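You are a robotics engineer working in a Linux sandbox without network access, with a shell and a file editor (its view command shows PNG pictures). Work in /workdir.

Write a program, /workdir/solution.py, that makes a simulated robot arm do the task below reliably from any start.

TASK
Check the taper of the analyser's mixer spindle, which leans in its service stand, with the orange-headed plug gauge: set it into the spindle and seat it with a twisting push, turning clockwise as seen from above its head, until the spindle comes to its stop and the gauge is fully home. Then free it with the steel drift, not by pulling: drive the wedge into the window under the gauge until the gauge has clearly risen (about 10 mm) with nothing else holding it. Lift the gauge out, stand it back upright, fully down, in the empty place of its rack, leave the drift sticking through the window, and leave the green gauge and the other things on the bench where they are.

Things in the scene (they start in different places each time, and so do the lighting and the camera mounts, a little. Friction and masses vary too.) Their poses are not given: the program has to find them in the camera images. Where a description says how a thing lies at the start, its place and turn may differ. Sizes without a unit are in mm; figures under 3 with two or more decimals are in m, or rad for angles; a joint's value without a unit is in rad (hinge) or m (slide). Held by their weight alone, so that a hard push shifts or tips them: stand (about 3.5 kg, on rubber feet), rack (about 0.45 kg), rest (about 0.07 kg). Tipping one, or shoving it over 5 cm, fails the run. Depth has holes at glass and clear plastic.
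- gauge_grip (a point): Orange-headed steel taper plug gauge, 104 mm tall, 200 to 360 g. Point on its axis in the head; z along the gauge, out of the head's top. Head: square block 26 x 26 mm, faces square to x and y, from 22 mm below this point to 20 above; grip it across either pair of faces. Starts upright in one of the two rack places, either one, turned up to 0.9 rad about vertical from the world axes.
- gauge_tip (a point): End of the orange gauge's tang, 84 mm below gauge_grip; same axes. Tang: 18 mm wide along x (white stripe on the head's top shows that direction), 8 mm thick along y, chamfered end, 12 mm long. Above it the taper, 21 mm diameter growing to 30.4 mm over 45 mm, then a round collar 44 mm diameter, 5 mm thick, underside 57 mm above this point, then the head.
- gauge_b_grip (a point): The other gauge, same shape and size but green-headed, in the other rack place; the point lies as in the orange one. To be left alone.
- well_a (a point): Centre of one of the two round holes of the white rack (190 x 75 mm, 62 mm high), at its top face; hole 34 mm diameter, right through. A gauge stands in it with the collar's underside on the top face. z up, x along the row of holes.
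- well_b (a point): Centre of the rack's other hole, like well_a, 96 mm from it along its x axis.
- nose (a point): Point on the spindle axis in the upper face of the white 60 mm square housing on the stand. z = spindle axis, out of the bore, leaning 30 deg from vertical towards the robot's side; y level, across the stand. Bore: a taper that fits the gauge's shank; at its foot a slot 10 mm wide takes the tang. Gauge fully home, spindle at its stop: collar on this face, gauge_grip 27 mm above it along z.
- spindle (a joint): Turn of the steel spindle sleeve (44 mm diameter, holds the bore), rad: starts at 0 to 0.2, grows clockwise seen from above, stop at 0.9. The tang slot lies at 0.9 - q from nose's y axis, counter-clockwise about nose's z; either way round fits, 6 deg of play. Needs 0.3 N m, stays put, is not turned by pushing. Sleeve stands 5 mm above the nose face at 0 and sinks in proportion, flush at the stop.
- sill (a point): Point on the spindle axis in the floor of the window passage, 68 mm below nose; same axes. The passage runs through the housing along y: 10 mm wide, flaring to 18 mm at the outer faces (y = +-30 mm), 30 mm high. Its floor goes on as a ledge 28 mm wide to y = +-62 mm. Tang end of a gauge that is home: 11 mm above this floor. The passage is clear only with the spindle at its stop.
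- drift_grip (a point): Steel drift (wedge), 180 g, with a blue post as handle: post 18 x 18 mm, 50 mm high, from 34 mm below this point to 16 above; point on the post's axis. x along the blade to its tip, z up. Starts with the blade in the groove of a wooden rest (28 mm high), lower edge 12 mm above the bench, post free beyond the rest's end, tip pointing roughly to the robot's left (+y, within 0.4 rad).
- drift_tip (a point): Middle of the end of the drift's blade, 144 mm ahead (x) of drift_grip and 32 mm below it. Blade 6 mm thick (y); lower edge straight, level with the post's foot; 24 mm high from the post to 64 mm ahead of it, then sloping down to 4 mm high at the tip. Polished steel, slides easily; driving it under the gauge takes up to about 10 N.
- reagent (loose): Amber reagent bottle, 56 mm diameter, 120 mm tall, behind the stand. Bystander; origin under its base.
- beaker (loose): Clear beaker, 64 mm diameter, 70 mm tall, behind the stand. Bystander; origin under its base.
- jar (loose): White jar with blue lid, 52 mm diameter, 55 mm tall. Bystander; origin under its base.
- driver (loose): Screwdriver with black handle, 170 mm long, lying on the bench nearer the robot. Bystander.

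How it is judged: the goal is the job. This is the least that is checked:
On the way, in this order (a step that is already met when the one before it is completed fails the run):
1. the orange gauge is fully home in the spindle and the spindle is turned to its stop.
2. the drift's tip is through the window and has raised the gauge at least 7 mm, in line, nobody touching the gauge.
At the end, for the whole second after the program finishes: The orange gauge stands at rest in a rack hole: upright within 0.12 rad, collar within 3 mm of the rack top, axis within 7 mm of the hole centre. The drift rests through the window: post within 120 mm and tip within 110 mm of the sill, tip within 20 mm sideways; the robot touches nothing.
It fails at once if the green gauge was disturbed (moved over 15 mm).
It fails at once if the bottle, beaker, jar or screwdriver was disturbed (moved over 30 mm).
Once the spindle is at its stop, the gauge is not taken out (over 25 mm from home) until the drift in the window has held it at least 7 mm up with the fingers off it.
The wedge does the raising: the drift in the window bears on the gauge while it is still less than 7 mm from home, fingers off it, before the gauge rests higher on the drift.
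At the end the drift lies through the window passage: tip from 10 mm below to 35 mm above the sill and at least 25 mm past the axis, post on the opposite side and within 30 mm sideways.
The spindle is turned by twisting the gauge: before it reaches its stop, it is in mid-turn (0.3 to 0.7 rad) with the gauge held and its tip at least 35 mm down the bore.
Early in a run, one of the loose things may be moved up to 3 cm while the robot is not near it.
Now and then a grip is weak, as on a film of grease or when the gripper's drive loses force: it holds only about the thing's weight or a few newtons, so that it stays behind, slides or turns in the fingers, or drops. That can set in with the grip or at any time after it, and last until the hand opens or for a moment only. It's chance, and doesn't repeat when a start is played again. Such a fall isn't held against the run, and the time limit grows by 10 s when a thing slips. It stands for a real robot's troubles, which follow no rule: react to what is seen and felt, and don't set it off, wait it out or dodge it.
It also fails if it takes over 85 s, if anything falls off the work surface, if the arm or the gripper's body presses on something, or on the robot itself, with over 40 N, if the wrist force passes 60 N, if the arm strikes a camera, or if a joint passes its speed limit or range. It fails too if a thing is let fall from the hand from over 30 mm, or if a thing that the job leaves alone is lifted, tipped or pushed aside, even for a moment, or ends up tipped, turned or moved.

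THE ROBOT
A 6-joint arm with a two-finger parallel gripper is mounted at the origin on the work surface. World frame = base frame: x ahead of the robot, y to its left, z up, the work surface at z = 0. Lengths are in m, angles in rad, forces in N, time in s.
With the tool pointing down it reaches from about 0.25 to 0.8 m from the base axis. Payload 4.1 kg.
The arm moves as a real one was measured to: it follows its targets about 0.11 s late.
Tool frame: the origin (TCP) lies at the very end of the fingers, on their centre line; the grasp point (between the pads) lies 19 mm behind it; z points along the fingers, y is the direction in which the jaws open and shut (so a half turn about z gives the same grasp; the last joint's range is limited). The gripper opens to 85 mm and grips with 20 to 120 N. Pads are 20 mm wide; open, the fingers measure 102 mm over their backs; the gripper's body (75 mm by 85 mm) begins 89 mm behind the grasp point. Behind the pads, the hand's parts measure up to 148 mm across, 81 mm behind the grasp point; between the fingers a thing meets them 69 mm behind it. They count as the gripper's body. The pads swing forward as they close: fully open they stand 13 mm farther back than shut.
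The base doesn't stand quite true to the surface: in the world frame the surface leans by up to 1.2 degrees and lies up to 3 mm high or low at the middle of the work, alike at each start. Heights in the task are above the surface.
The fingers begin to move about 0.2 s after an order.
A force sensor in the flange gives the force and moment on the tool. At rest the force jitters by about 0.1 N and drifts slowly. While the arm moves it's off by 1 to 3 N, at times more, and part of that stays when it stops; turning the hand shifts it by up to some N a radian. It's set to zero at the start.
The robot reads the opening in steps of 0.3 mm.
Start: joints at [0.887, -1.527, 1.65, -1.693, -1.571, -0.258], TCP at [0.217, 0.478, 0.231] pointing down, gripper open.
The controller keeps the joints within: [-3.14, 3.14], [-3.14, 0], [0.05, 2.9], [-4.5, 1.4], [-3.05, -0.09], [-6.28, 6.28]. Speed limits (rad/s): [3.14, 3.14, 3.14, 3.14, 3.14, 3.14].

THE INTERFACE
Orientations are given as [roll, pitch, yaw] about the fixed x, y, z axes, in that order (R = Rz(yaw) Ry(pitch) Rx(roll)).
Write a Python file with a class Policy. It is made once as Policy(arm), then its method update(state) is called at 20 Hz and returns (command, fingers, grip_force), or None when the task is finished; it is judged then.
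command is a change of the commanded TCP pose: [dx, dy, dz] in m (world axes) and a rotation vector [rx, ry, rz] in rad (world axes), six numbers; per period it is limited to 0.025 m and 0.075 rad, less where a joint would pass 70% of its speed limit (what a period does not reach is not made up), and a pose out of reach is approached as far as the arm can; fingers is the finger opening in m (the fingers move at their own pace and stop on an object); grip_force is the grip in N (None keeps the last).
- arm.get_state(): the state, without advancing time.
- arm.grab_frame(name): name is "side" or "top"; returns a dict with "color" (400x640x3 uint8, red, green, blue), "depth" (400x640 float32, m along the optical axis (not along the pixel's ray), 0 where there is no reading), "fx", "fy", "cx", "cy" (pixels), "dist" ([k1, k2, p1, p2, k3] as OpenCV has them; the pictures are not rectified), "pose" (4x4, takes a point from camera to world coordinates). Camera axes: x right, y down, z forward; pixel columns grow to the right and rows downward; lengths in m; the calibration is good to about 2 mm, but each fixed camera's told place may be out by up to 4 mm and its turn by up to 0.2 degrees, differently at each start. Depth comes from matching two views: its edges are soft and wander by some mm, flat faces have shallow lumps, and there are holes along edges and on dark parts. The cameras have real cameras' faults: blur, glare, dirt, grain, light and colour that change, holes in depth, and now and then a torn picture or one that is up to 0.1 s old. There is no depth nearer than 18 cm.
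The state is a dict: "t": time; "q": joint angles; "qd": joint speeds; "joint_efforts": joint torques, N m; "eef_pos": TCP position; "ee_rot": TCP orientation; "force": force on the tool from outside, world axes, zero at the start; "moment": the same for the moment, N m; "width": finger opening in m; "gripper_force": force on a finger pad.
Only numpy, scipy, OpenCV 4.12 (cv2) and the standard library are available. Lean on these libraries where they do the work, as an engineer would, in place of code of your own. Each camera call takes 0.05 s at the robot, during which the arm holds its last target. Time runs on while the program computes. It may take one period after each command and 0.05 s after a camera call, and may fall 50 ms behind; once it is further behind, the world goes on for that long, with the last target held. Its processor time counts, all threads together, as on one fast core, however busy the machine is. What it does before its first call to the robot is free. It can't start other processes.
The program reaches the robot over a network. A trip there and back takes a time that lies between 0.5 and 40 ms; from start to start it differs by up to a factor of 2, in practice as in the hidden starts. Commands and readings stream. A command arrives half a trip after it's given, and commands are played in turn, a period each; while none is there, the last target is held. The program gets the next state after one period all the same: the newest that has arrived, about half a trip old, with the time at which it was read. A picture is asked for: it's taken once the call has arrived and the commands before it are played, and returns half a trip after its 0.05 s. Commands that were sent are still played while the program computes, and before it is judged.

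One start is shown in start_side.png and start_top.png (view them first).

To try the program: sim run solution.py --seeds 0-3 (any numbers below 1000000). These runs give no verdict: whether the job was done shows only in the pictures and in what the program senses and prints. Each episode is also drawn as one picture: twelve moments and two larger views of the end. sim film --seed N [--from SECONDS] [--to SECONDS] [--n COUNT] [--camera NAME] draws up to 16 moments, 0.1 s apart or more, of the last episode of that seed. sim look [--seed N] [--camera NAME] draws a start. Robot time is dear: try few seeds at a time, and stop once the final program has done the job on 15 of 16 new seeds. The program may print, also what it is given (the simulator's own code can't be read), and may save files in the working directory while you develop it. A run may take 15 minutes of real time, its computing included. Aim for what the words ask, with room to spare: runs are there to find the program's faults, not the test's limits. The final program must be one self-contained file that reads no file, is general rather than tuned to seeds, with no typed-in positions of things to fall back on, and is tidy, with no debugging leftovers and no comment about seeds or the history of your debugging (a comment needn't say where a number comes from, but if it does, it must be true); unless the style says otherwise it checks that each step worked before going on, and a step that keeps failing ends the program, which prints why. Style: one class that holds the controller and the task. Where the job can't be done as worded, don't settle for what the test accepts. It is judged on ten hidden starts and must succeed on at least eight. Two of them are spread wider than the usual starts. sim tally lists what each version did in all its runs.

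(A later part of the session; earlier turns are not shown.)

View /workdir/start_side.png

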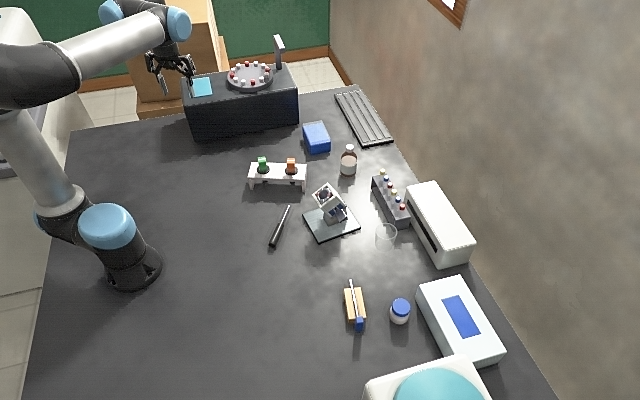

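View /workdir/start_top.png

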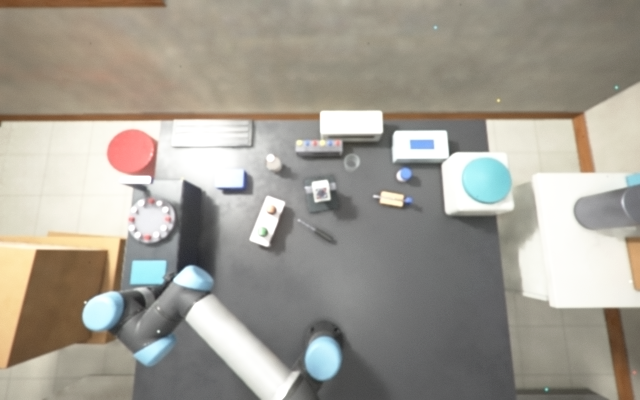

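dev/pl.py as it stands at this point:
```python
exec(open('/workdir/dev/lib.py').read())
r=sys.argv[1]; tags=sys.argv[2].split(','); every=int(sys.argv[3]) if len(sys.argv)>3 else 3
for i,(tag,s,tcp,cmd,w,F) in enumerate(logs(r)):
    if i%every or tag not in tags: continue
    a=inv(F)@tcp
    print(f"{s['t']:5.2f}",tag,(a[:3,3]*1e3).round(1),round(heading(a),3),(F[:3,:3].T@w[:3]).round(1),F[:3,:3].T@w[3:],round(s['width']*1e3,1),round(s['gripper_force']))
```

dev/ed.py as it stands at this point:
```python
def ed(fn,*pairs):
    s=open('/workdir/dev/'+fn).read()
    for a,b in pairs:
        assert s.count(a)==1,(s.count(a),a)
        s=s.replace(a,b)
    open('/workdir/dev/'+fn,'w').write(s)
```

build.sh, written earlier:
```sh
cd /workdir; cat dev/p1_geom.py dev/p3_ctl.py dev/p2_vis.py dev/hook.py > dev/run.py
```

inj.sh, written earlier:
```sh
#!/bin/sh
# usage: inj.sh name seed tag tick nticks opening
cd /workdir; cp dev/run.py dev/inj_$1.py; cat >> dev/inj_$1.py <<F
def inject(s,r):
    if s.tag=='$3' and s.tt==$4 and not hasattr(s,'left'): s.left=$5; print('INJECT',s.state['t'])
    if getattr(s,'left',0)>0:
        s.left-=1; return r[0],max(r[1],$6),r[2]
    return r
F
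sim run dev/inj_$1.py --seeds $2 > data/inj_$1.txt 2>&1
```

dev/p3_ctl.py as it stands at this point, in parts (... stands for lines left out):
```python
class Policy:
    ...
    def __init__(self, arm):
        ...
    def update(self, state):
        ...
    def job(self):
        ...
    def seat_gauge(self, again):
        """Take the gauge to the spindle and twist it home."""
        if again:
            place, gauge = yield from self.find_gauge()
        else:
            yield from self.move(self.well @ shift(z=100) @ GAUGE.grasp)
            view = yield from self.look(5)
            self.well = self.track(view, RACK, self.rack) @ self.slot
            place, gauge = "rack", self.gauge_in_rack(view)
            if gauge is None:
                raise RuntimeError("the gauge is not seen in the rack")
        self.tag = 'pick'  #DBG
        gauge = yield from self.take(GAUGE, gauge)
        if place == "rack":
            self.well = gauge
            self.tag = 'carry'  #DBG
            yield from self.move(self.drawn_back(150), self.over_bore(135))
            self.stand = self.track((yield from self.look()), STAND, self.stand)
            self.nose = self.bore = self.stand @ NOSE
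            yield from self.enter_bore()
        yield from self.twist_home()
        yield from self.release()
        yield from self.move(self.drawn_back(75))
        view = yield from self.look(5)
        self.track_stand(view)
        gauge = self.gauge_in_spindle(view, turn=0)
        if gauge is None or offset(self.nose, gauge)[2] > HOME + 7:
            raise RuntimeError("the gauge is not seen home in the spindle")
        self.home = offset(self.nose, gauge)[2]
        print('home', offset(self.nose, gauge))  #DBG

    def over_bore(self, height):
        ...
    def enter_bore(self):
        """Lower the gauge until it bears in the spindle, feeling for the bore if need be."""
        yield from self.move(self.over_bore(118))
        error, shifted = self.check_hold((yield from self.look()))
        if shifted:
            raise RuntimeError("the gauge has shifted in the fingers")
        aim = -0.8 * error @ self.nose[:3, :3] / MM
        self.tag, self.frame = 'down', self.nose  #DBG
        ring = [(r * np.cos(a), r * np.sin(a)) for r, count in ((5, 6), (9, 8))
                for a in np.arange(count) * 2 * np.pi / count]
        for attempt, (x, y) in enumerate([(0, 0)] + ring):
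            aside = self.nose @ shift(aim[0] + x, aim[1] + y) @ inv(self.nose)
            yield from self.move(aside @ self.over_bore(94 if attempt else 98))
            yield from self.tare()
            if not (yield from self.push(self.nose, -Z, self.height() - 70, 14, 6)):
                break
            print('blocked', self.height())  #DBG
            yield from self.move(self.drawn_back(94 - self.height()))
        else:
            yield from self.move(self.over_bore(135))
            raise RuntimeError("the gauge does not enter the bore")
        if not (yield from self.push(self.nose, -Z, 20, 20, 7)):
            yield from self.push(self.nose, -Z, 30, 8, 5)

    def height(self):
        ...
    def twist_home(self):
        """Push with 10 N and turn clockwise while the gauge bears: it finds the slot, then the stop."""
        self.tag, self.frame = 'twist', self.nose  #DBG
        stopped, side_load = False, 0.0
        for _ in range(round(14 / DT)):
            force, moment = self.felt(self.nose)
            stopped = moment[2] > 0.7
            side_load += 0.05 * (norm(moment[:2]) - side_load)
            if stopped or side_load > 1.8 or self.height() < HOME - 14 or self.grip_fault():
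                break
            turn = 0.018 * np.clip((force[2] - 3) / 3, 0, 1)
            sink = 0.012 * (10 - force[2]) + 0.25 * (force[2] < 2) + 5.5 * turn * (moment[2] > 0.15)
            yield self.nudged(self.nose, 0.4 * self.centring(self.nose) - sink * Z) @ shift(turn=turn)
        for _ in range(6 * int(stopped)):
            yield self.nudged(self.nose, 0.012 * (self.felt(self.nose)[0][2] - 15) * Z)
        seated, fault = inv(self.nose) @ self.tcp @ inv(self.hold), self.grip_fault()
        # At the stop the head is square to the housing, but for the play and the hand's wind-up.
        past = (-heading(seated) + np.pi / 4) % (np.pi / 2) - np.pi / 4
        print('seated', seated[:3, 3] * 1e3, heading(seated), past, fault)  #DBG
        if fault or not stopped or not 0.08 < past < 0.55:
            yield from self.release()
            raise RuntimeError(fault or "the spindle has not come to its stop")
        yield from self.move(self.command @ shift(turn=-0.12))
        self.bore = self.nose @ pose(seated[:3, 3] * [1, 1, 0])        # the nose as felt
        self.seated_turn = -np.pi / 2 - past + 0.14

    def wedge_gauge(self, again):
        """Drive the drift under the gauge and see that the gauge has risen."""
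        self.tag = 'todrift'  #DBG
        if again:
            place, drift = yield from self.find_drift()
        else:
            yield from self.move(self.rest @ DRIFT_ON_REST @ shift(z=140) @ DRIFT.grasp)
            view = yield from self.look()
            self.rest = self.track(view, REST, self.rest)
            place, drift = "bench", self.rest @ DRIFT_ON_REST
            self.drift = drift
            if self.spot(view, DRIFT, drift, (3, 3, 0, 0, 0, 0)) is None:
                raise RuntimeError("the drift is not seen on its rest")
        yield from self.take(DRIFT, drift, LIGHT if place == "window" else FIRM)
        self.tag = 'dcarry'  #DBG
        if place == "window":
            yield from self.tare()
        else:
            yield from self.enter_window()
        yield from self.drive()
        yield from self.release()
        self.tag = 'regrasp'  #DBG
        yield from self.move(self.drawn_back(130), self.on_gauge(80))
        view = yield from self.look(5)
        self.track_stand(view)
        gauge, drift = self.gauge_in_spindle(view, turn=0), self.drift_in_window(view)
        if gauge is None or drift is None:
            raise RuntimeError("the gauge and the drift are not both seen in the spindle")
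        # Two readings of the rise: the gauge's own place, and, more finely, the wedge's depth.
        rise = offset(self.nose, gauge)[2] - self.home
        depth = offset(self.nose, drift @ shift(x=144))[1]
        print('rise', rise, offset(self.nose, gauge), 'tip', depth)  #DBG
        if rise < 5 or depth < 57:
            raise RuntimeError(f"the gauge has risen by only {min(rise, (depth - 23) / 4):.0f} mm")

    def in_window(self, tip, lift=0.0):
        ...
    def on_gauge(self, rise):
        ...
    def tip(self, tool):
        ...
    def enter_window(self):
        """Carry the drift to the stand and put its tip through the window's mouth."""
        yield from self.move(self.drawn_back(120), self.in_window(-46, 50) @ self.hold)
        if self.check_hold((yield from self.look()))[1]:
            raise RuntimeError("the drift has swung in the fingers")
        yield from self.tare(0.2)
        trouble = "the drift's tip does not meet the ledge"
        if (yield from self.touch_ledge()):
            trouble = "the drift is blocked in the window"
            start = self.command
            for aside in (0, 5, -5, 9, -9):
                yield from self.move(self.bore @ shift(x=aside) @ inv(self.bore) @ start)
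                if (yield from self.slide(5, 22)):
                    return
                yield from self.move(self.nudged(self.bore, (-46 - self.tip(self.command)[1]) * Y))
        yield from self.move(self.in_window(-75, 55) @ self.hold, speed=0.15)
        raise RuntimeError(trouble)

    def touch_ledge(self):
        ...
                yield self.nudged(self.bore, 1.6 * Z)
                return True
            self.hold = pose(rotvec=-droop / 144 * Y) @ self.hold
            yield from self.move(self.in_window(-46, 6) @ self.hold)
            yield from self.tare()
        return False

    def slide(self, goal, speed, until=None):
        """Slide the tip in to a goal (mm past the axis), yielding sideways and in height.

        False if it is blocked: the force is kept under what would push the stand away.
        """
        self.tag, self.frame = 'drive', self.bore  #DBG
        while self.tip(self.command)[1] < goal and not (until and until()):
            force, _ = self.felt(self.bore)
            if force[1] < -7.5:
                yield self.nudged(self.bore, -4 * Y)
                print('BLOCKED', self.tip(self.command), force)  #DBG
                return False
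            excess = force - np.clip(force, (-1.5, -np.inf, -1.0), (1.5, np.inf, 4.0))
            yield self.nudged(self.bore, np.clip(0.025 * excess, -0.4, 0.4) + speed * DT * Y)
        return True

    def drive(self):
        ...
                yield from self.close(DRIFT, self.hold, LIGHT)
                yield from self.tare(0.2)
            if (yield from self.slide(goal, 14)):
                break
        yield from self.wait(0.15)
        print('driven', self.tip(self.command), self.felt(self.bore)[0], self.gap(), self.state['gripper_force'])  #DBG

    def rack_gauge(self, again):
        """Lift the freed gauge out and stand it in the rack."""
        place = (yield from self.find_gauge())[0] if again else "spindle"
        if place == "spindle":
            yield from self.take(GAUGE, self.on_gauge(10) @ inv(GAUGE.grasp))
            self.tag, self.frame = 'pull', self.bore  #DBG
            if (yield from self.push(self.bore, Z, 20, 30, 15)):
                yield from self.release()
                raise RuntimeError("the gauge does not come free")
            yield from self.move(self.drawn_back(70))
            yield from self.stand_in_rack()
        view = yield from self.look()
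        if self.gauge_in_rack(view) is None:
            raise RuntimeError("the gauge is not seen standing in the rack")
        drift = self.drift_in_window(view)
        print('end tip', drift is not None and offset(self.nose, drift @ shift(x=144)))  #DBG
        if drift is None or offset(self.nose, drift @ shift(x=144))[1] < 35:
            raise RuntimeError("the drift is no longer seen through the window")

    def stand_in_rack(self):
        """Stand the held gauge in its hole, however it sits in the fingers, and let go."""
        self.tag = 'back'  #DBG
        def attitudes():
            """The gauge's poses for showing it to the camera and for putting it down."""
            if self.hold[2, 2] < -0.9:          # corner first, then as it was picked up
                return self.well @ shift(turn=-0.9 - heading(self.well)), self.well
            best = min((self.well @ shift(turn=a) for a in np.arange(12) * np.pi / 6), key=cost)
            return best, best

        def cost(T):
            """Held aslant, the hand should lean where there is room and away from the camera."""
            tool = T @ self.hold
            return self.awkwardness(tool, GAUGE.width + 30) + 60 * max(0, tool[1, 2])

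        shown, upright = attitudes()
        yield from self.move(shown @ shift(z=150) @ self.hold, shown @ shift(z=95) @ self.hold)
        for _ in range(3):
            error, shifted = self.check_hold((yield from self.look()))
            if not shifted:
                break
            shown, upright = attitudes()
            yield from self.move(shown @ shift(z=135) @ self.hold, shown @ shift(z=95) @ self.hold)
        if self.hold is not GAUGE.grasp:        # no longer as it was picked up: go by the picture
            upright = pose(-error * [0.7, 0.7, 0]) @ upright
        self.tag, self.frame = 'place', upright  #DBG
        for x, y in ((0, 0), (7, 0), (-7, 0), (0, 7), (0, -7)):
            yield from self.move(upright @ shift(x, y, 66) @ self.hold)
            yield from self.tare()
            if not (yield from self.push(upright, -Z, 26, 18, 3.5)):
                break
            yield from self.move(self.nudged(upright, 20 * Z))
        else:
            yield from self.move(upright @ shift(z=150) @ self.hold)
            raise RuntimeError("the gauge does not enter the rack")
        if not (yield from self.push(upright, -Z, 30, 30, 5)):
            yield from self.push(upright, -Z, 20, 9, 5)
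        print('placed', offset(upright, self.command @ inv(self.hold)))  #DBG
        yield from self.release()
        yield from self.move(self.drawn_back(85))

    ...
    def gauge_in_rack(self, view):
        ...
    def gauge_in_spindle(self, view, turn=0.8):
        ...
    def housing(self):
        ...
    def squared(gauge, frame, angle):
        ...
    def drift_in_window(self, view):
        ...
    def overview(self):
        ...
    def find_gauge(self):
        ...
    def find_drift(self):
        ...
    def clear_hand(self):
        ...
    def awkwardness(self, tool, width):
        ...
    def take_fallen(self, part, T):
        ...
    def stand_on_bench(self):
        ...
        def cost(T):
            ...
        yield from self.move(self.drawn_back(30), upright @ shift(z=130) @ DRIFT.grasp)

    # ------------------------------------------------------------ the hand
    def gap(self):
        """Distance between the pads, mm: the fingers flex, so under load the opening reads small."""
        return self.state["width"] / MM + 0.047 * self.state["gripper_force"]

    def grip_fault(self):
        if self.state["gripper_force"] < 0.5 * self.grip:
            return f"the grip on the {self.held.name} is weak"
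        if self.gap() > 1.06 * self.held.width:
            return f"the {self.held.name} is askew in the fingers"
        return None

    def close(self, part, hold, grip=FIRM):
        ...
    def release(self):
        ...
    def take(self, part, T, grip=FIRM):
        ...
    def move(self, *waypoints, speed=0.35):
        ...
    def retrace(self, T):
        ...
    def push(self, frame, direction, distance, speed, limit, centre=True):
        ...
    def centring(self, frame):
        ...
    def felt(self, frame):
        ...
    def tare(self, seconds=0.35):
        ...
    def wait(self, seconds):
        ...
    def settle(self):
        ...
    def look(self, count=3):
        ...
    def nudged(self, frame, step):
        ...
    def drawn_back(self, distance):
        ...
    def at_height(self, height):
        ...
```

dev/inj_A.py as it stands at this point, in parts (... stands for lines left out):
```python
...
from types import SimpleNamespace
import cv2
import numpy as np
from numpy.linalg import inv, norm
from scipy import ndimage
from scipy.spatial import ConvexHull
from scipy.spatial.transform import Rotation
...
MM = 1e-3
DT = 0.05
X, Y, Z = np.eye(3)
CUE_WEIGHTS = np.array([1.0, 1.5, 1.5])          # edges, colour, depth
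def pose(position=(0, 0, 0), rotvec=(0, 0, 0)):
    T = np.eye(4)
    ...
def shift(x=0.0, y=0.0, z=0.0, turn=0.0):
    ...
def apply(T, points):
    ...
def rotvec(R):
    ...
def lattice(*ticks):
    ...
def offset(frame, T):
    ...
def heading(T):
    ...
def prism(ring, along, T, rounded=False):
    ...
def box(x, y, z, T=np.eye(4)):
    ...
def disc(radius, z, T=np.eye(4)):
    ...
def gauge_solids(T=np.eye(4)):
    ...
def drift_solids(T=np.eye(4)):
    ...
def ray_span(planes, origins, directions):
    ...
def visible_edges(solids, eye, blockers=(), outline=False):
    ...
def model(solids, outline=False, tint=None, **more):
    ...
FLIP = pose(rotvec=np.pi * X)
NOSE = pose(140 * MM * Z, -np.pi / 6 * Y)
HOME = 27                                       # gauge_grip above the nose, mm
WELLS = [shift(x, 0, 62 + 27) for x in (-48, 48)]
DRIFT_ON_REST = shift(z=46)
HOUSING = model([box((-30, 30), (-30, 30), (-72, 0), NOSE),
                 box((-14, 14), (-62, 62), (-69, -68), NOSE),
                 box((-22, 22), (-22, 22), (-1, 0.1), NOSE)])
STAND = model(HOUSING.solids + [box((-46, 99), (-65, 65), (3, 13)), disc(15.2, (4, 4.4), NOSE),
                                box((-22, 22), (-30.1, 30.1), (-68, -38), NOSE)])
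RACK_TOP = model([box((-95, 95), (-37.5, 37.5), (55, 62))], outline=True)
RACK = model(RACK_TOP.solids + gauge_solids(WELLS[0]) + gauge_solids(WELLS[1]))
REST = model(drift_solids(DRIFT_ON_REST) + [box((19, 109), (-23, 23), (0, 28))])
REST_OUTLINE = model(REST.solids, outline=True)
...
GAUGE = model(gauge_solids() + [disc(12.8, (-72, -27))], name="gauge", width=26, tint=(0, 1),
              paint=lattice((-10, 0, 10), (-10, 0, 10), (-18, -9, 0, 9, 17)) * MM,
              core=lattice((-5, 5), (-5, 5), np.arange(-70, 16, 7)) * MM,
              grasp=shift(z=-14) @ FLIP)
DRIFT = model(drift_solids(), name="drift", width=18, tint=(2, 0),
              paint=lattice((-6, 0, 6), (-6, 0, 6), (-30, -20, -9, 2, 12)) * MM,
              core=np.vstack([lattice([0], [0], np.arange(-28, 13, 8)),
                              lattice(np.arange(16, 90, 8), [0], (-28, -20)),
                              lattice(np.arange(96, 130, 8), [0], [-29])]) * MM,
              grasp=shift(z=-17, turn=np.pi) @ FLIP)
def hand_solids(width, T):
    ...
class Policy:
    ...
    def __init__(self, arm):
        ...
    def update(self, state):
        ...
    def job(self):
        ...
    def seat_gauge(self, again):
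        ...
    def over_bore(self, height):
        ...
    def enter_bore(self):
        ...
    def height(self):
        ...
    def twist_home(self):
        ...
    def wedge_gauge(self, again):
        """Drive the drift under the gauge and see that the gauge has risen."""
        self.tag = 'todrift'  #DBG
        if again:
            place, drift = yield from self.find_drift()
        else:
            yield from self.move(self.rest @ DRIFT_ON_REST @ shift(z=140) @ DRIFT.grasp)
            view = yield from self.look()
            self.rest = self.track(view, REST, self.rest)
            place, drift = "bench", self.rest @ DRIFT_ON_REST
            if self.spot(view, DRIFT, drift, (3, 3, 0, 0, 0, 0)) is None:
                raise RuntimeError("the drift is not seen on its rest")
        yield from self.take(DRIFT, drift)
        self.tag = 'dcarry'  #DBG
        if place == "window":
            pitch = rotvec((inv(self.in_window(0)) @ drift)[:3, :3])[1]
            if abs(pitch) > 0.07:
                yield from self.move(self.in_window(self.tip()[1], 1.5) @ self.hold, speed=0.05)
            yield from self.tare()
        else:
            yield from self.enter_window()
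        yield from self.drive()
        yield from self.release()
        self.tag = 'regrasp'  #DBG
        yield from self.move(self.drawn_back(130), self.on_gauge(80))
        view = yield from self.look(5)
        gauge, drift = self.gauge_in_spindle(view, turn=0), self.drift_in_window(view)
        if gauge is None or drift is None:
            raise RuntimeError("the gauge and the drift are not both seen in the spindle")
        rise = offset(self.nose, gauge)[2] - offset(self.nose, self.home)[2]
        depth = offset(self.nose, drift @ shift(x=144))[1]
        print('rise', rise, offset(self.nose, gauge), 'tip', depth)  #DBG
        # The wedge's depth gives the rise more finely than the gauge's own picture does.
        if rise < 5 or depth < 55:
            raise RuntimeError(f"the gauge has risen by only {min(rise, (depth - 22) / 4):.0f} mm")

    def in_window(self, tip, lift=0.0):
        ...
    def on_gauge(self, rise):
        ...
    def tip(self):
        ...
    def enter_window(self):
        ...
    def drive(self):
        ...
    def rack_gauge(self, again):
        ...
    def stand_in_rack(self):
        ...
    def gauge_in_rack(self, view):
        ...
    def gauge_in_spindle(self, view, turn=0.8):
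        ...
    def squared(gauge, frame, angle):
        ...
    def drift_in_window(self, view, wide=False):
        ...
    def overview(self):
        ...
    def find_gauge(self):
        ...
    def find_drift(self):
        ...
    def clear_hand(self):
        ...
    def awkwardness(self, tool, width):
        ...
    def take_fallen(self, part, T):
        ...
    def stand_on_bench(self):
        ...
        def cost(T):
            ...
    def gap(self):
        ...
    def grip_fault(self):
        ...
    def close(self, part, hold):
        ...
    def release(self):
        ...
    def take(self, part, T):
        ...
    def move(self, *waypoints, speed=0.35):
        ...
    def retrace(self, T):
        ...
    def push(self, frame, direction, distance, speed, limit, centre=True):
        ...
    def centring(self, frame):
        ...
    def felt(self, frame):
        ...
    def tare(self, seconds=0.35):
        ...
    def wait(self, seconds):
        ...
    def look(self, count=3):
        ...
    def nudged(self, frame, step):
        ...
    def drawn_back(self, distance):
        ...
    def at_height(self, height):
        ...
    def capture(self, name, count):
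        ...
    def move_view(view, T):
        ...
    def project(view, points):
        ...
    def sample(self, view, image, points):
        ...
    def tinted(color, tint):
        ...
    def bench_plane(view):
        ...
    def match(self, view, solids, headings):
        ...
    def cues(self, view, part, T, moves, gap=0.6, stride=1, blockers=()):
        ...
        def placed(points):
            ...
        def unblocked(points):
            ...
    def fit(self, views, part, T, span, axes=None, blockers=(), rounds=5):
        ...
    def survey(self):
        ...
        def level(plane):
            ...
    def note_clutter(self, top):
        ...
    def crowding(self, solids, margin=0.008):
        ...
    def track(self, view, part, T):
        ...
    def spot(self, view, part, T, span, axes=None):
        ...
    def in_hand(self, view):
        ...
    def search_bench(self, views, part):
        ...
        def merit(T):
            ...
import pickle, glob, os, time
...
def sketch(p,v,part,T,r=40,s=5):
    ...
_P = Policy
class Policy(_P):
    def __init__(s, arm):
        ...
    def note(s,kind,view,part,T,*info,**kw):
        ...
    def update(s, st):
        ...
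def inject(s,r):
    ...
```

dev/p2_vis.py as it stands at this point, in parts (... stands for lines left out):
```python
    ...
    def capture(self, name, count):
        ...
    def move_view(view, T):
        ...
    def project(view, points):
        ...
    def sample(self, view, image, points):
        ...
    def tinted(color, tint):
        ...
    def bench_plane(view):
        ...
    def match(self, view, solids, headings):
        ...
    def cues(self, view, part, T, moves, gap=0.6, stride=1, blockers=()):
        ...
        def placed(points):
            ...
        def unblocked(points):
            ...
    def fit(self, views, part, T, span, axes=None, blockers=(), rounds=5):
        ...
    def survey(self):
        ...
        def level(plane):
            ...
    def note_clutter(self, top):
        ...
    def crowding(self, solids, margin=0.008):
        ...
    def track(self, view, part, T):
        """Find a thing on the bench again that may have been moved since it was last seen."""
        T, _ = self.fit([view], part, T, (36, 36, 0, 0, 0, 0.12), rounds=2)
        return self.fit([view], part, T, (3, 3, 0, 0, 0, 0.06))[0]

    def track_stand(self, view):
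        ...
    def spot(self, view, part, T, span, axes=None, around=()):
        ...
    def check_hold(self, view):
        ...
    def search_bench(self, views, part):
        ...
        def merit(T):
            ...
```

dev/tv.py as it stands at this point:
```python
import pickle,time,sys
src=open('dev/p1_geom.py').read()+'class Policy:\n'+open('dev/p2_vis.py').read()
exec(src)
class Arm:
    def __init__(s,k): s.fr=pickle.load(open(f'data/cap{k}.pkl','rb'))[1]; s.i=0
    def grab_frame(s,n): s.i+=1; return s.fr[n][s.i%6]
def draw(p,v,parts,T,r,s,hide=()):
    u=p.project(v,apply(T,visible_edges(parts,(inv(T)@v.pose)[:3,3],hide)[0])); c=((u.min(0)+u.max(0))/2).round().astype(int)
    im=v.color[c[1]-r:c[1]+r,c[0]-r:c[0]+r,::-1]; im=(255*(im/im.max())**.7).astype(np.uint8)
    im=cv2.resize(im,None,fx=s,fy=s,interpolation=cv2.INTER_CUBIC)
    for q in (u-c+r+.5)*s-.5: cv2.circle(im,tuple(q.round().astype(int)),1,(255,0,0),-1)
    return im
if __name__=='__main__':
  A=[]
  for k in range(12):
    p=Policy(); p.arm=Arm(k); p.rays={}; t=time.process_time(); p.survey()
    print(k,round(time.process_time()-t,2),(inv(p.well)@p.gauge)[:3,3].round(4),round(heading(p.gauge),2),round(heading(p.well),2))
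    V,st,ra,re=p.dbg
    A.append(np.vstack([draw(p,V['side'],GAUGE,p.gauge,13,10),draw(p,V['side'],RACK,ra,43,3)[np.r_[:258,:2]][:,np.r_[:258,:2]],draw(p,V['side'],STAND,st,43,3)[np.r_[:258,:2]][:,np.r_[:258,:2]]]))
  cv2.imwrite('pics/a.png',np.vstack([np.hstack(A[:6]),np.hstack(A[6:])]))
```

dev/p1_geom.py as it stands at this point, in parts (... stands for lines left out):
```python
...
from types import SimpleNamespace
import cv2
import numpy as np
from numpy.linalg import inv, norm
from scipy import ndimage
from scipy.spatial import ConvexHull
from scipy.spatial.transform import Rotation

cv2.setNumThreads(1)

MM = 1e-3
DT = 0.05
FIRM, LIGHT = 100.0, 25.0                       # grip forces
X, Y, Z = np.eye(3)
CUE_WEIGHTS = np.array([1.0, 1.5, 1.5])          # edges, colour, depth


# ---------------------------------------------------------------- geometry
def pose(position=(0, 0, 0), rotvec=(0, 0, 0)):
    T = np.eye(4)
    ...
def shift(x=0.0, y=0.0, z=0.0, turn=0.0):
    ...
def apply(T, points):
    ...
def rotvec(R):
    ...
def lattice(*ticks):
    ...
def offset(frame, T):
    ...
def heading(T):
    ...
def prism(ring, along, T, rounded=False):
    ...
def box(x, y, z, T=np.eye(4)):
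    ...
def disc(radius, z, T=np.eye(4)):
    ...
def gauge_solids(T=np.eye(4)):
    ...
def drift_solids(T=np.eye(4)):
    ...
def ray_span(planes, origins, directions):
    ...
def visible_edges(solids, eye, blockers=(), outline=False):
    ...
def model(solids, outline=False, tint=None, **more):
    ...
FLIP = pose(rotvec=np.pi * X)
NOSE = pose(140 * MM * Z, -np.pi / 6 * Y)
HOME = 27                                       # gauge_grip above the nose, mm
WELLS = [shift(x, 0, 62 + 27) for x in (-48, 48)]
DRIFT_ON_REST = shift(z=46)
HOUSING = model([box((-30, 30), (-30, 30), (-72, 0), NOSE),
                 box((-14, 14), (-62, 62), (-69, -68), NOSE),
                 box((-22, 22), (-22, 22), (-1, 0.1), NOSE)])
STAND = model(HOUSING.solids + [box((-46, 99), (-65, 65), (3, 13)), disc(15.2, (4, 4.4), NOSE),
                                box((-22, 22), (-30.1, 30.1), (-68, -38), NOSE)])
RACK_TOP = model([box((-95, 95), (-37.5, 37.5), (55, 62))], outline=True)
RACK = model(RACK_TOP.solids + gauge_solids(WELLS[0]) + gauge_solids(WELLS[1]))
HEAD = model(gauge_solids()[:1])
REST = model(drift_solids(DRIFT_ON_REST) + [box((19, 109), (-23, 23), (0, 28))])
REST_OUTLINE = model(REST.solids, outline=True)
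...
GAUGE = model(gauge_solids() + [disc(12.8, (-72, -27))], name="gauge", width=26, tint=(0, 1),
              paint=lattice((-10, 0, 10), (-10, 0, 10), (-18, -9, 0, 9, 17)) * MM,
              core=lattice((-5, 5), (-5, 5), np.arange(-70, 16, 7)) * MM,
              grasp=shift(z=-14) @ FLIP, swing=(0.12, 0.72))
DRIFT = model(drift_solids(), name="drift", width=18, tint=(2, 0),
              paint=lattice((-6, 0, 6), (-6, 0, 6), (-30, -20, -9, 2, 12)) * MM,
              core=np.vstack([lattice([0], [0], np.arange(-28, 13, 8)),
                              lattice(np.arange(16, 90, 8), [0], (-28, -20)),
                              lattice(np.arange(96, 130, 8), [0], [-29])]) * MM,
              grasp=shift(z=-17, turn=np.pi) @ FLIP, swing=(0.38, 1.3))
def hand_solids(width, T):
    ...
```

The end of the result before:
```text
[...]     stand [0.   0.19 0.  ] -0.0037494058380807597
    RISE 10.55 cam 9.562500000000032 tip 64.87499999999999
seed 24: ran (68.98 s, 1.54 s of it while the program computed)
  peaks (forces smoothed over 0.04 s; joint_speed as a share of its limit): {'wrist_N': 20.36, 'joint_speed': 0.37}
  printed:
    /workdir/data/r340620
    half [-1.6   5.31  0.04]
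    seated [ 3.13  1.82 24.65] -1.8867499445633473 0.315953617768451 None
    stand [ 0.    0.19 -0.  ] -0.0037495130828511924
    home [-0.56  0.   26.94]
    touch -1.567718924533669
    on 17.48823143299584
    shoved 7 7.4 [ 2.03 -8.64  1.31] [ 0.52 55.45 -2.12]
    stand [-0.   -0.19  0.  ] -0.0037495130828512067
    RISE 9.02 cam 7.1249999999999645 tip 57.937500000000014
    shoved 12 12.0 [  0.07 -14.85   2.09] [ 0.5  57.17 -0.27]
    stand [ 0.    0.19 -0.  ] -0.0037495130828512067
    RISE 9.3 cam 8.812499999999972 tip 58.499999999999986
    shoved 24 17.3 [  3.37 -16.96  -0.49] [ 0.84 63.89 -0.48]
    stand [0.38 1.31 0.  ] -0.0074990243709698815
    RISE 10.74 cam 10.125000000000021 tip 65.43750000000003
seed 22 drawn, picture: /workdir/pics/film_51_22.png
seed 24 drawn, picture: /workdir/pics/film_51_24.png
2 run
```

```bash
cd /workdir; python3 dev/pl.py r248119 drive 1 | awk '$1>37.9 && $1<39.7'; python3 dev/pl.py r381488 dcarry,touch 4 | sed -n 1,40p
```

```text
37.93 drive [ -0.1 -86.9 -52.6] -1.571 [ 1.  -2.3 -0.3] [-0.26 -0.26 -0.07] 17.2 15
37.98 drive [ -0.1 -86.7 -52.7] -1.571 [ 1.7 -2.1 -0.3] [-0.25 -0.27 -0.07] 17.2 15
38.03 drive [ -0.  -86.5 -52.7] -1.571 [ 1.4 -1.9  0.1] [-0.25 -0.28 -0.07] 17.2 15
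38.08 drive [ -0.  -86.3 -52.8] -1.571 [ 2.1 -1.9  0.1] [-0.24 -0.29 -0.06] 17.2 15
38.13 drive [ -0.  -86.1 -52.8] -1.571 [ 1.7 -1.8  0.6] [-0.27 -0.29 -0.07] 17.2 15
38.18 drive [ -0.  -85.9 -52.9] -1.571 [ 1.6 -2.3  0.3] [-0.25 -0.29 -0.08] 17.2 15
38.23 drive [ -0.  -85.7 -53. ] -1.571 [ 1.3 -2.2  0.4] [-0.27 -0.3  -0.07] 17.2 15
38.28 drive [ -0.  -85.5 -53. ] -1.571 [ 1.2 -2.   0.3] [-0.25 -0.29 -0.08] 17.2 15
38.33 drive [ -0.  -85.3 -53.1] -1.571 [ 1.5 -1.6  0.3] [-0.24 -0.28 -0.08] 17.2 15
38.38 drive [ -0.  -85.1 -53.1] -1.571 [ 1.6 -1.8  0.3] [-0.26 -0.3  -0.08] 17.2 15
38.43 drive [ -0.  -84.9 -53.2] -1.571 [ 1.5 -1.5  0.3] [-0.25 -0.29 -0.09] 17.2 15
38.48 drive [ -0.  -84.7 -53.2] -1.571 [ 1.6 -1.5  0.1] [-0.22 -0.3  -0.09] 17.2 15
38.53 drive [ -0.  -84.5 -53.3] -1.571 [ 1.9 -1.6  0.8] [-0.25 -0.33 -0.09] 17.2 15
38.58 drive [ -0.  -84.3 -53.3] -1.571 [ 1.6 -1.8  0.6] [-0.26 -0.31 -0.08] 17.2 15
38.63 drive [ -0.  -84.1 -53.4] -1.571 [ 1.8 -1.6  0.7] [-0.25 -0.32 -0.08] 17.2 15
38.68 drive [ -0.  -83.9 -53.4] -1.571 [ 2.  -1.8  0.9] [-0.26 -0.34 -0.07] 17.2 15
38.73 drive [ -0.  -83.7 -53.5] -1.571 [ 1.5 -1.5  0.5] [-0.26 -0.32 -0.1 ] 17.2 15
38.78 drive [ -0.  -83.5 -53.5] -1.571 [ 1.6 -1.4  0.3] [-0.25 -0.32 -0.1 ] 17.2 15
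38.83 drive [ -0.  -83.3 -53.6] -1.571 [ 1.7 -1.3  0.4] [-0.26 -0.32 -0.1 ] 17.2 15
38.88 drive [ -0.  -83.1 -53.6] -1.571 [ 1.5 -1.5  0.1] [-0.24 -0.32 -0.09] 17.2 15
38.93 drive [ -0.  -82.9 -53.7] -1.571 [ 1.4 -1.5 -0. ] [-0.25 -0.31 -0.09] 17.2 15
38.98 drive [ -0.  -82.7 -53.7] -1.571 [ 1.5 -1.3  0.6] [-0.24 -0.31 -0.09] 17.0 15
39.03 drive [ -0.  -82.5 -53.8] -1.571 [ 1.1 -1.3  0.2] [-0.27 -0.3  -0.1 ] 17.0 15
39.08 drive [ -0.  -82.3 -53.8] -1.571 [ 1.3 -1.4 -0.1] [-0.26 -0.32 -0.12] 17.0 15
39.13 drive [ -0.  -82.1 -53.9] -1.571 [ 0.8 -1.8  0.4] [-0.27 -0.32 -0.08] 17.0 15
39.18 drive [ -0.  -81.9 -53.9] -1.571 [ 1.3 -1.7 -0.1] [-0.27 -0.31 -0.11] 17.0 15
39.23 drive [ -0.  -81.7 -54. ] -1.571 [ 1.  -1.9  0.4] [-0.28 -0.32 -0.09] 17.0 15
39.28 drive [ -0.  -81.5 -54.1] -1.571 [ 1.2 -1.8  0.3] [-0.28 -0.32 -0.09] 17.0 15
39.33 drive [ -0.  -81.3 -54.1] -1.571 [ 0.7 -1.6  0.5] [-0.29 -0.29 -0.1 ] 17.0 15
39.38 drive [ -0.  -81.1 -54.2] -1.571 [ 0.8 -1.6  0.7] [-0.27 -0.3  -0.12] 17.0 15
39.43 drive [ -0.  -80.9 -54.2] -1.571 [ 0.8 -1.6  0.7] [-0.27 -0.29 -0.1 ] 16.7 15
39.48 drive [ -0.  -80.7 -54.3] -1.571 [ 0.7 -1.9  0.7] [-0.28 -0.32 -0.09] 16.7 15
39.53 drive [ -0.  -80.5 -54.3] -1.571 [ 0.5 -1.7  0.1] [-0.28 -0.32 -0.11] 16.4 15
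31.31 dcarry [-148.8 -303.9  -41.8] -1.526 [2.7 1.2 3.9] [ 0.25  0.07 -0.17] 13.4 101
31.51 dcarry [-145.7 -303.4  -35.2] -1.527 [-2.3  0.6 -3.6] [-0.1   0.01  0.05] 13.4 100
31.71 dcarry [-125.8 -303.7   -1.3] -1.526 [-2.3 -0.1 -2.4] [-0.1   0.    0.07] 13.4 100
31.91 dcarry [-101.2 -303.7   40.2] -1.526 [-1.2 -0.6 -1.5] [-0.17  0.04  0.09] 13.4 100
32.11 dcarry [ -77.3 -288.6   52. ] -1.531 [-1.5 -1.2 -0.7] [-0.2   0.23  0.13] 13.4 100
32.31 dcarry [ -47.4 -251.4   32.6] -1.545 [-1.5 -0.9  0.2] [-0.08  0.53  0.06] 13.4 100
32.51 dcarry [ -16.  -211.5   11. ] -1.561 [-0.9  0.  -1.6] [0.05 0.86 0.04] 13.4 100
32.71 dcarry [   0.4 -189.5   -0.3] -1.57 [-2.2 -0.4 -0.5] [0.09 1.09 0.05] 13.4 100
32.91 dcarry [   2.3 -187.7   -1.1] -1.571 [-2.  -0.5 -0.3] [-0.03  1.12  0.08] 13.4 100
33.27 dcarry [   2.4 -187.7   -1.1] -1.571 [-2.2 -0.5 -0.3] [-0.05  1.13  0.09] 13.4 100
33.48 touch [  -0.1 -190.    -3.3] -1.571 [1.3 0.4 1.2] [ 0.01  0.   -0.04] 13.4 100
33.67 touch [  -0.2 -190.   -10.9] -1.571 [ 1.   0.2 -0.2] [-0.   -0.01 -0.04] 13.4 100
33.88 touch [  -0.2 -190.   -18.9] -1.571 [ 1.2  0.7 -0.9] [-0.03  0.01 -0.03] 13.4 100
34.08 touch [  -0.2 -190.   -26.9] -1.571 [0.4 0.9 0.4] [ 0.02 -0.01 -0.02] 13.4 100
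34.27 touch [  -0.2 -189.9  -34.9] -1.571 [0.6 0.5 0.1] [-0.01  0.01 -0.01] 13.4 100
34.48 touch [  -0.2 -189.9  -42.1] -1.571 [ 1.8 -0.4 -0.2] [ 0.    0.01 -0.03] 13.4 100
34.67 touch [  -0.3 -189.9  -46.5] -1.571 [ 0.8 -0.1 -0.3] [-0.    0.02 -0.03] 13.4 100
34.88 touch [  -0.2 -190.   -48.7] -1.571 [ 0.7 -0.1  1.1] [ 0.07  0.02 -0.02] 17.0 19
35.08 touch [  -0.2 -190.   -50.5] -1.571 [1.1 0.4 0.6] [ 0.05  0.02 -0.02] 17.0 18
35.27 touch [  -0.2 -190.   -52.3] -1.571 [1.  0.1 0.7] [ 0.05  0.01 -0.04] 17.0 18
35.48 touch [  -0.2 -190.   -54.1] -1.571 [0.7 0.  0.1] [ 0.03 -0.01 -0.02] 17.0 18
35.67 touch [  -0.2 -190.   -55.9] -1.571 [ 1.2 -0.1  0.4] [ 0.02 -0.   -0.03] 17.0 18
35.88 touch [  -0.2 -190.   -57.7] -1.571 [ 1.3 -0.3  0.8] [ 0.02  0.01 -0.05] 17.0 17
36.08 touch [  -0.2 -190.   -59.5] -1.571 [1.4 0.6 0.5] [ 0.02  0.01 -0.05] 17.0 17
36.27 touch [  -0.2 -190.   -61.3] -1.571 [ 1.4 -0.1  0.9] [ 0.03  0.   -0.03] 17.0 17
36.48 touch [  -0.3 -190.1  -62.6] -1.571 [ 1.1  0.5 -0.8] [ 0.09 -0.01 -0.03] 17.0 17
36.67 touch [  -0.4 -195.3  -50.8] -1.571 [ 1.   0.9 -2. ] [-0.03  0.   -0.03] 15.2 44
36.88 touch [  -0.2 -206.3  -25.7] -1.571 [ 1.1 -0.2 -1. ] [-0.04  0.02 -0.02] 11.6 105
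37.08 touch [  -0.1 -216.1   -3. ] -1.571 [ 1.6  0.6 -0.2] [-0.07  0.02 -0.04] 11.6 105
45.63 dcarry [-227.2 -294.5  -11.8] -1.683 [ 3.4 -0.3  5.2] [ 0.11 -0.02 -0.06] 13.4 101
45.83 dcarry [-224.  -293.7   -5.2] -1.684 [-1.7 -0.  -3.6] [-0.09  0.01  0.04] 13.4 100
46.03 dcarry [-204.2 -294.1   28.6] -1.684 [-1.8 -0.3 -3.3] [-0.11  0.02  0.05] 13.4 100
46.23 dcarry [-179.6 -294.2   70.1] -1.683 [-1.8 -0.3 -1.5] [-0.15  0.1   0.1 ] 13.4 100
46.43 dcarry [-151.2 -284.    81. ] -1.674 [-2.2  0.7 -0.2] [-0.17  0.27  0.12] 13.4 100
46.63 dcarry [-107.7 -257.3   58.1] -1.648 [-2.  -0.2 -0.9] [-0.07  0.47  0.07] 13.4 100
46.83 dcarry [ -55.7 -225.1   29.3] -1.612 [-2.  -0.6 -1.3] [-0.01  0.73  0.05] 13.4 100
47.03 dcarry [ -14.6 -199.1    6.5] -1.582 [-1.1  0.4 -2. ] [0.08 0.93 0.05] 13.4 100
47.23 dcarry [  -1.1 -190.2   -0.9] -1.571 [-2.  -0.2 -1.3] [-0.01  1.11  0.06] 13.4 100
47.43 dcarry [  -0.3 -189.9   -1.1] -1.571 [-1.9  0.2 -1.2] [-0.04  1.11  0.07] 13.4 100
47.79 touch [  -0.2 -190.    -1.1] -1.571 [0.1 0.1 0. ] [-0.   -0.   -0.01] 13.4 100
```

```bash
cd /workdir/dev; python3 - <<'E'
from ed import ed
s=open('p3_ctl.py').read()
def between(a,b): return s[s.index(a):s.index(b)]
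ed('p3_ctl.py',
(between("        yield from self.move(self.over_bore(118))","        if not (yield from self.push(self.nose, -Z, 20, 20, 7))"),'''        ring = [(r * np.cos(a), r * np.sin(a)) for r, count in ((0, 2), (5, 6), (9, 6))
                for a in np.arange(count) * 2 * np.pi / count]
        for attempt, (x, y) in enumerate(ring):
            if attempt in (0, 1, 8):
                yield from self.move(self.over_bore(118))
                error, shifted = self.check_hold((yield from self.look()))
                if shifted:
                    raise RuntimeError("the gauge has shifted in the fingers")
                aim = -0.8 * error @ self.nose[:3, :3] / MM
            self.tag, self.frame = 'down', self.nose  #DBG
            aside = self.nose @ shift(aim[0] + x, aim[1] + y) @ inv(self.nose)
            yield from self.move(aside @ self.over_bore(97))
            yield from self.tare()
            if not (yield from self.push(self.nose, -Z, 29, 14, 6)):
                break
            print('blocked', self.height())  #DBG
            yield from self.move(self.drawn_back(97 - self.height()))
        else:
            yield from self.move(self.over_bore(135))
            raise RuntimeError("the gauge does not enter the bore")
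'''),
('''            yield from self.release()
            raise RuntimeError(fault or''','''            if norm(seated[:2, 3]) < 14 * MM:   # in the bore, where it can safely be let go
                yield from self.release()
            else:
                yield from self.move(self.drawn_back(100), speed=0.06)
            raise RuntimeError(fault or'''),
(between("    def slide(","    def rack_gauge"),'''    def slide(self, goal, speed, limit=7.5, until=lambda: False):
        """Slide the tip in to a goal (mm past the axis), yielding sideways and in height.

        False if a force over limit stops it.
        """
        self.tag, self.frame = 'drive', self.bore  #DBG
        while self.tip(self.command)[1] < goal and not until():
            force, _ = self.felt(self.bore)
            if -force[1] > limit:
                return False
            excess = force - np.clip(force, (-1.5, -np.inf, -1.0), (1.5, np.inf, 4.0))
            yield self.nudged(self.bore, np.clip(0.025 * excess, -0.4, 0.4) + speed * DT * Y)
        return True

    def drive(self):
        """Drive the wedge, which rises 1 in 4, under the gauge until it is tight.

        It meets the roof of the sleeve's window some 36 mm after the tang, with the gauge
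        about 9 mm up; pushing much harder than 10 N there jams it and shoves the stand.
        To get that far it must lie flat on the sill, so it is let down and gripped afresh.
        """
        goal = 72
        if self.tip(self.command)[1] < 10:
            yield from self.slide(5, 22)
            free = self.felt(self.bore)[1][0]
            yield from self.slide(33, 22, until=lambda: self.felt(self.bore)[1][0] < free - 0.25)
            met = self.tip(self.tcp)[1]
            print('onset', met)  #DBG
            goal = np.clip(met + 46, 60, 72)
            yield from self.slide(max(met + 20, 38), 22, until=self.grip_weak)
            yield from self.regrip()
        for _ in range(2):
            if (yield from self.slide(goal - 17, 18, until=self.grip_weak)):
                yield from self.slide(goal, 7, 10, until=self.grip_weak)
            if not self.grip_weak():
                break
            yield from self.regrip()
        yield from self.wait(0.15)
        print('driven', self.tip(self.command), self.felt(self.bore)[0], self.gap(), self.state['gripper_force'])  #DBG

    def regrip(self):
        self.opening = (DRIFT.width + 8) * MM
        yield from self.wait(0.45)
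        yield from self.close(DRIFT, self.hold, LIGHT)
        yield from self.tare(0.1)

'''),
('''                yield from self.move(self.nudged(self.bore, (-46 - self.tip(self.command)[1]) * Y))''','''                back = (-46 - self.tip(self.command)[1]) * Y
                yield from self.move(self.nudged(self.bore, back), speed=0.1)'''),
("if rise < 5 or depth < 57:","if rise < 5 or depth < (52 if again else 54):"),
("(depth - 23) / 4","(depth - 22) / 4"),
('''    def grip_fault(self):
        if self.state["gripper_force"] < 0.5 * self.grip:''','''    def grip_weak(self):
        return self.state["gripper_force"] < 0.6 * self.grip

    def grip_fault(self):
        if self.grip_weak():'''),
("self.on_gauge(10)","self.on_gauge(9)"),
('''            error, shifted = self.check_hold((yield from self.look()))
            if not shifted:
                break
''','''            view = yield from self.look()
            error, shifted = self.check_hold(view)
            if not (self.track_rack(view) or shifted):
                break
'''),
("            self.well = self.track(view, RACK, self.rack) @ self.slot\n","            self.rack = self.track(view, RACK, self.rack)[0]\n            self.well = self.rack @ self.slot\n"),
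("STAND, self.stand)\n","STAND, self.stand)[0]\n"),
("self.track(view, REST, self.rest)","self.track(view, REST, self.rest)[0]"),
)
ed('p2_vis.py',
("        return self.fit([view], part, T, (3, 3, 0, 0, 0, 0.06))[0]\n","        return self.fit([view], part, T, (3, 3, 0, 0, 0, 0.06))\n"),
("    def spot(",'''    def track_rack(self, view):
        """Follow the rack, with its one gauge, if it has clearly been moved.  True if so."""
        part = model(RACK_TOP.solids + gauge_solids(shift(turn=np.pi) @ self.slot))
        rack, cues = self.track(view, part, self.rack)
        _, unmoved = self.fit([view], part, self.rack, (3, 3, 0, 0, 0, 0.06), rounds=3)
        print('rack', offset(self.rack, rack), cues[0], unmoved[0])  #DBG
        if cues[0] < unmoved[0] + 0.25:
            return False
        self.rack, self.well = rack, rack @ inv(self.rack) @ self.well
        return True

    def spot('''))
ed('p1_geom.py',("100.0, 25.0 ","100.0, 40.0 "))
E
sh build.sh; cd ..; cp dev/run.py dev/q90.py; cat >> dev/q90.py <<'E'
_g=Policy.gauge_in_rack
Policy.gauge_in_rack=lambda s,v:(lambda g: None if g is None else g@shift(turn=np.pi/2*(1 if heading(g)<0 else -1)))(_g(s,v))
E
sim run dev/q90.py --seeds 30 | grep -v spot; sh dev/inj.sh C 31 back 16 8 0.034; sh dev/inj.sh B 32 carry 34 2 0.028;  sh dev/inj.sh E 33 dcarry 20 8 0.03; cat data/inj_[CBE].txt
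```

```text
seed 30: ran (68.08 s, 1.71 s of it while the program computed)
  peaks (forces smoothed over 0.04 s; joint_speed as a share of its limit): {'wrist_N': 15.46, 'joint_speed': 0.51}
  printed:
    /workdir/data/r016552
    half [-0.61  1.1   0.  ]
    grip gauge 1.4 26.5 99 None
        1 13.3 hand gauge [2.14 0.93 0.86] [2.08 0.93 0.89] [-0.75 -0.56  0.37] [-0.   -0.38  0.75] [-0.    0.04  0.  ] False
    seated [ 3.12  1.33 25.57] 2.818816187848932 0.32277646574086116 None
    stand [-0.19  0.19 -0.  ] -0.003749513734034005
    home [-0.19 -0.   26.56]
    grip drift 1.12 18.1 101 None
        4 39.8 hand drift [1.76 1.   0.23] [1.81 1.   0.93] [ 0.94  1.5  20.06] [ 2.25  1.87 10.87] [0.   0.02 0.  ] False
    touch -1.0276547332732933
    onset 20.52952581817117
    driven [ 0.03 60.75 -1.16] [  1.51 -11.98  -1.02] 17.968121989011763 43.27919125556946
    stand [ 0.19 -0.19 -0.  ] -0.003749513734034005
    rise 8.625000000000018 [-2.25 -0.   35.19] tip 60.562500000000036
    grip gauge -1.68 26.3 99 None
        7 57.7 hand gauge [1.85 0.93 0.78] [1.9  0.93 0.82] [-0.38 -1.87 -4.12] [-1.5  -1.12 -3.75] [ 0.   -0.04  0.  ] False
    rack [-0.41 -2.61  0.  ] 2.031581163406372 2.0272910594940186
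    placed [-0.05  0.05  3.02]
    end tip [  0.87  61.88 -34.  ]
    Done at 66.5 s.
seed 30 drawn, picture: /workdir/pics/film_52_30.png
1 run
seed 32: ran (74.42 s, 2.21 s of it while the program computed)
  peaks (forces smoothed over 0.04 s; joint_speed as a share of its limit): {'wrist_N': 15.36, 'joint_speed': 0.49}
  printed:
    /workdir/data/r623689
    half [-0.43  4.05  0.05]
        0 2.5 spot gauge [2.66 0.91 0.71]
    grip gauge 0.18 26.0 99 None
    INJECT 7.1417
        1 9.1 hand gauge [1.67 0.89 0.71] [1.78 0.96 0.73] [ -9.19  -2.06 -18.19] [ -5.62  -1.12 -19.88] [ 0.    0.23 -0.  ] True
    9.1 s, seat_gauge: the gauge has shifted in the fingers
        2 11.8 hand gauge [1.92 0.98 0.69] [2.   0.96 0.69] [-0.75  0.19  1.5 ] [ 0.14 -0.75  4.27] [-0.   -0.08  0.  ] False
    rack [ 0.18  1.69 -0.  ] 2.5911056995391846 2.5856964588165283
    placed [-7.44  0.62  1.23]
    stand [-0.    0.19 -0.  ] -0.003749341054136872
        3 22.5 spot gauge [2.77 0.81 0.65]
    grip gauge 0.01 26.3 96 None
        4 28.7 hand gauge [1.93 1.   0.82] [1.92 1.   0.83] [-0.19  3.75 -3.56] [ 0.38  3.38 -3.38] [-0.    0.02  0.  ] False
    seated [ 0.52 -0.37 27.06] -1.9771225307251417 0.4063262039302451 None
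    stand [-0.    0.38  0.  ] -9.993844609883517e-20
        5 40.3 spot gauge [2.09 0.89 0.87]
    home [ 0.75  0.   24.88]
        6 42.4 spot drift [2.12 0.98 0.84]
    grip drift 2.05 17.5 100 None
        7 47.2 hand drift [1.53 1.   0.97] [1.57 1.   0.98] [-1.13 -0.19 -0.94] [-1.5  -0.37  0.38] [-0.   -0.05 -0.  ] False
    touch -1.9315872118154123
    onset 22.807478217952774
    driven [ 0.02 65.4  -1.76] [ 1.   -9.96  0.43] 17.926776894510024 42.399508393830274
    stand [-0.   -0.19 -0.  ] 0.003749343507365339
        8 59.9 spot gauge [2.12 0.89 0.89]
        9 59.9 spot drift [1.58 1.   0.78]
    rise 9.74999999999995 [-1.13  0.   34.63] tip 60.56250000000007
    grip gauge -1.9 26.0 99 None
        10 65.9 hand gauge [1.99 0.99 0.78] [2.03 0.95 0.86] [ 0.38  3.19 -4.87] [ 0.75  1.88 -2.63] [ 0.    0.08 -0.  ] False
    rack [ 0.16  0.94 -0.  ] 2.6114025115966797 2.6036722660064697
    placed [ 0.   -0.    1.68]
        11 72.9 spot gauge [2.77 0.87 0.75]
        12 72.9 spot drift [1.54 1.   0.78]
    end tip [ -2.31  60.56 -34.  ]
    Done at 72.9 s.
seed 32 drawn, picture: /workdir/pics/film_54_32.png
1 run
seed 31: ran (69.75 s, 2.48 s of it while the program computed)
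  peaks (forces smoothed over 0.04 s; joint_speed as a share of its limit): {'wrist_N': 17.8, 'joint_speed': 0.44}
  printed:
    /workdir/data/r321646
    half [5.98 1.45 0.11]
        0 3.3 spot gauge [2.18 0.6  0.88]
    grip gauge 0.18 26.5 99 None
        1 9.8 hand gauge [1.83 1.   0.83] [1.87 0.99 0.83] [-0.75 -0.75  1.88] [-1.12  0.75  0.75] [ 0.   -0.03  0.  ] False
    seated [ 0.2   1.08 26.11] -1.9331188373535675 0.3623225105586707 None
    stand [-0.37  0.    0.  ] -1.4857934661075061e-18
        2 21.4 spot gauge [1.83 0.7  0.82]
    home [-2.44  0.   22.44]
        3 23.7 spot drift [1.69 1.   0.82]
    grip drift 1.45 18.1 101 None
        4 28.4 hand drift [1.55 1.   0.94] [1.52 1.   0.95] [0.94 1.5  1.88] [ 1.5   1.87 -0.  ] [-0.    0.04  0.  ] False
    touch -1.0553858759870818
    onset 21.713854225282557
    driven [ 0.04 61.85 -1.73] [  0.83 -10.44   1.15] 17.973105712175368 43.38522791862488
    stand [-0.19  0.75 -0.  ] -1.4857934661075061e-18
        5 40.6 spot gauge [1.8  0.78 0.79]
        6 40.6 spot drift [1.26 0.95 0.77]
    rise 8.0625 [-3.94  0.   30.5 ] tip 61.124999999999986
    grip gauge -1.78 26.5 99 None
    INJECT 45.1833
    45.9 s, rack_gauge: the gauge slipped out of the fingers
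    stand [0.   0.38 0.  ] -1.4857934661075061e-18
        7 47.6 spot gauge [1.22 0.   0.19]
        8 47.6 spot gauge [1.43 0.   0.09]
    stand [ 0.    0.38 -0.  ] -1.4857934661075061e-18
        9 51.2 spot gauge [1.16 0.   0.06]
        10 51.2 spot gauge [1.37 0.   0.08]
        11 51.2 search gauge [1.72 0.97 0.84] 1
        12 51.2 search gauge [1.72 0.97 0.84] 1
    fallen [0.23 0.36 0.03] [-0.88 -0.43  0.22] [38, 43, 7, 11, 10, 15]
        13 61.0 hand gauge [1.83 0.95 0.76] [1.82 0.95 0.76] [ 0.    3.75 -6.94] [-0.32  3.48 -6.78] [ 0.01 -0.    0.  ] False
    rack [-0.56 -0.56  0.  ] 1.9913216829299927 1.987911581993103
    placed [-0.02 -0.19 -4.17]
    stand [-0.19  0.38  0.  ] 0.0037493732664407808
        14 67.7 spot gauge [2.11 0.53 0.85]
        15 68.2 spot gauge [2.12 0.55 0.85]
        16 68.2 spot drift [1.3  0.95 0.67]
    end tip [ -4.75  59.06 -34.  ]
    Done at 68.2 s.
seed 31 drawn, picture: /workdir/pics/film_53_31.png
1 run
seed 33: stopped at 85.00 s: out of time (85.0 s, 2.13 s of it while the program computed)
  peaks (forces smoothed over 0.04 s; joint_speed as a share of its limit): {'wrist_N': 17.03, 'joint_speed': 0.46}
  printed:
    /workdir/data/r401428
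    half [0.73 0.68 0.01]
        0 2.9 spot gauge [2.2  0.83 0.89]
    grip gauge -0.34 26.7 97 None
        1 9.0 hand gauge [1.25 0.89 0.88] [1.22 0.89 0.88] [-2.06  0.37  0.38] [-1.87  0.38  0.37] [-0.    0.01 -0.  ] False
    seated [ 0.57  1.02 26.44] -1.8391310178295814 0.2683346910346849 None
    stand [-0.19  0.19  0.  ] 0.007498994040399552
        2 20.3 spot gauge [1.62 0.78 0.84]
    home [-1.5   0.   25.63]
        3 22.6 spot drift [1.59 1.   0.89]
    grip drift 1.29 18.1 101 None
    INJECT 26.5167
    27.3 s, wedge_gauge: the drift slipped out of the fingers
        4 29.0 spot drift [1.25 0.   0.21]
        5 29.0 spot drift [1.34 0.   0.25]
        6 33.8 spot drift [0.83 0.46 0.  ]
        7 33.8 spot drift [1.66 0.   0.01]
        8 33.8 search drift [1.73 0.94 0.82] 1
        9 33.8 search drift [1.73 0.94 0.82] 1
    grip drift 1.53 18.0 16 the grip on the drift is weak
    grip drift 1.53 18.1 100 None
        10 43.5 hand drift [1.32 0.99 0.96] [1.44 0.97 0.99] [-0.38 -0.    3.56] [-0.75  0.38 -0.  ] [ 0.  -0.1 -0. ] False
    47.6 s, wedge_gauge: the drift's tip does not meet the ledge
        11 54.7 spot drift [1.21 0.06 0.  ]
        12 54.7 spot drift [1.59 1.   0.54]
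    grip drift 1.57 18.1 35 the grip on the drift is weak
    grip drift 1.57 18.1 100 None
        13 60.7 hand drift [1.6  1.   0.98] [1.65 0.99 0.97] [ 0.94  1.69 -0.19] [ 0.75  1.5  -0.  ] [-0.   -0.02 -0.  ] False
    touch -1.098021498662256
    onset 20.827365575239092
    driven [ 0.   60.75 -1.32] [  0.72 -11.64   3.6 ] 17.98673850619793 43.67528736591339
    stand [ 0.   -0.19  0.  ] 0.003749496070647853
        14 72.8 spot gauge [1.5  0.78 0.82]
        15 72.8 spot drift [1.13 0.99 0.76]
    rise 9.374999999999964 [-3.75 -0.   35.  ] tip 59.25000000000002
    grip gauge -1.79 26.5 99 None
        16 78.7 hand gauge [1.5  0.87 0.83] [1.46 0.87 0.8 ] [-1.88 -0.94 -3.56] [-0.37  1.5  -3.37] [ 0.   -0.01  0.  ] False
    rack [0.38 0.94 0.  ] 2.0956990718841553 2.0907044410705566
    placed [ 0.   -0.    2.12]
seed 33 drawn, picture: /workdir/pics/film_55_33.png
1 run
```

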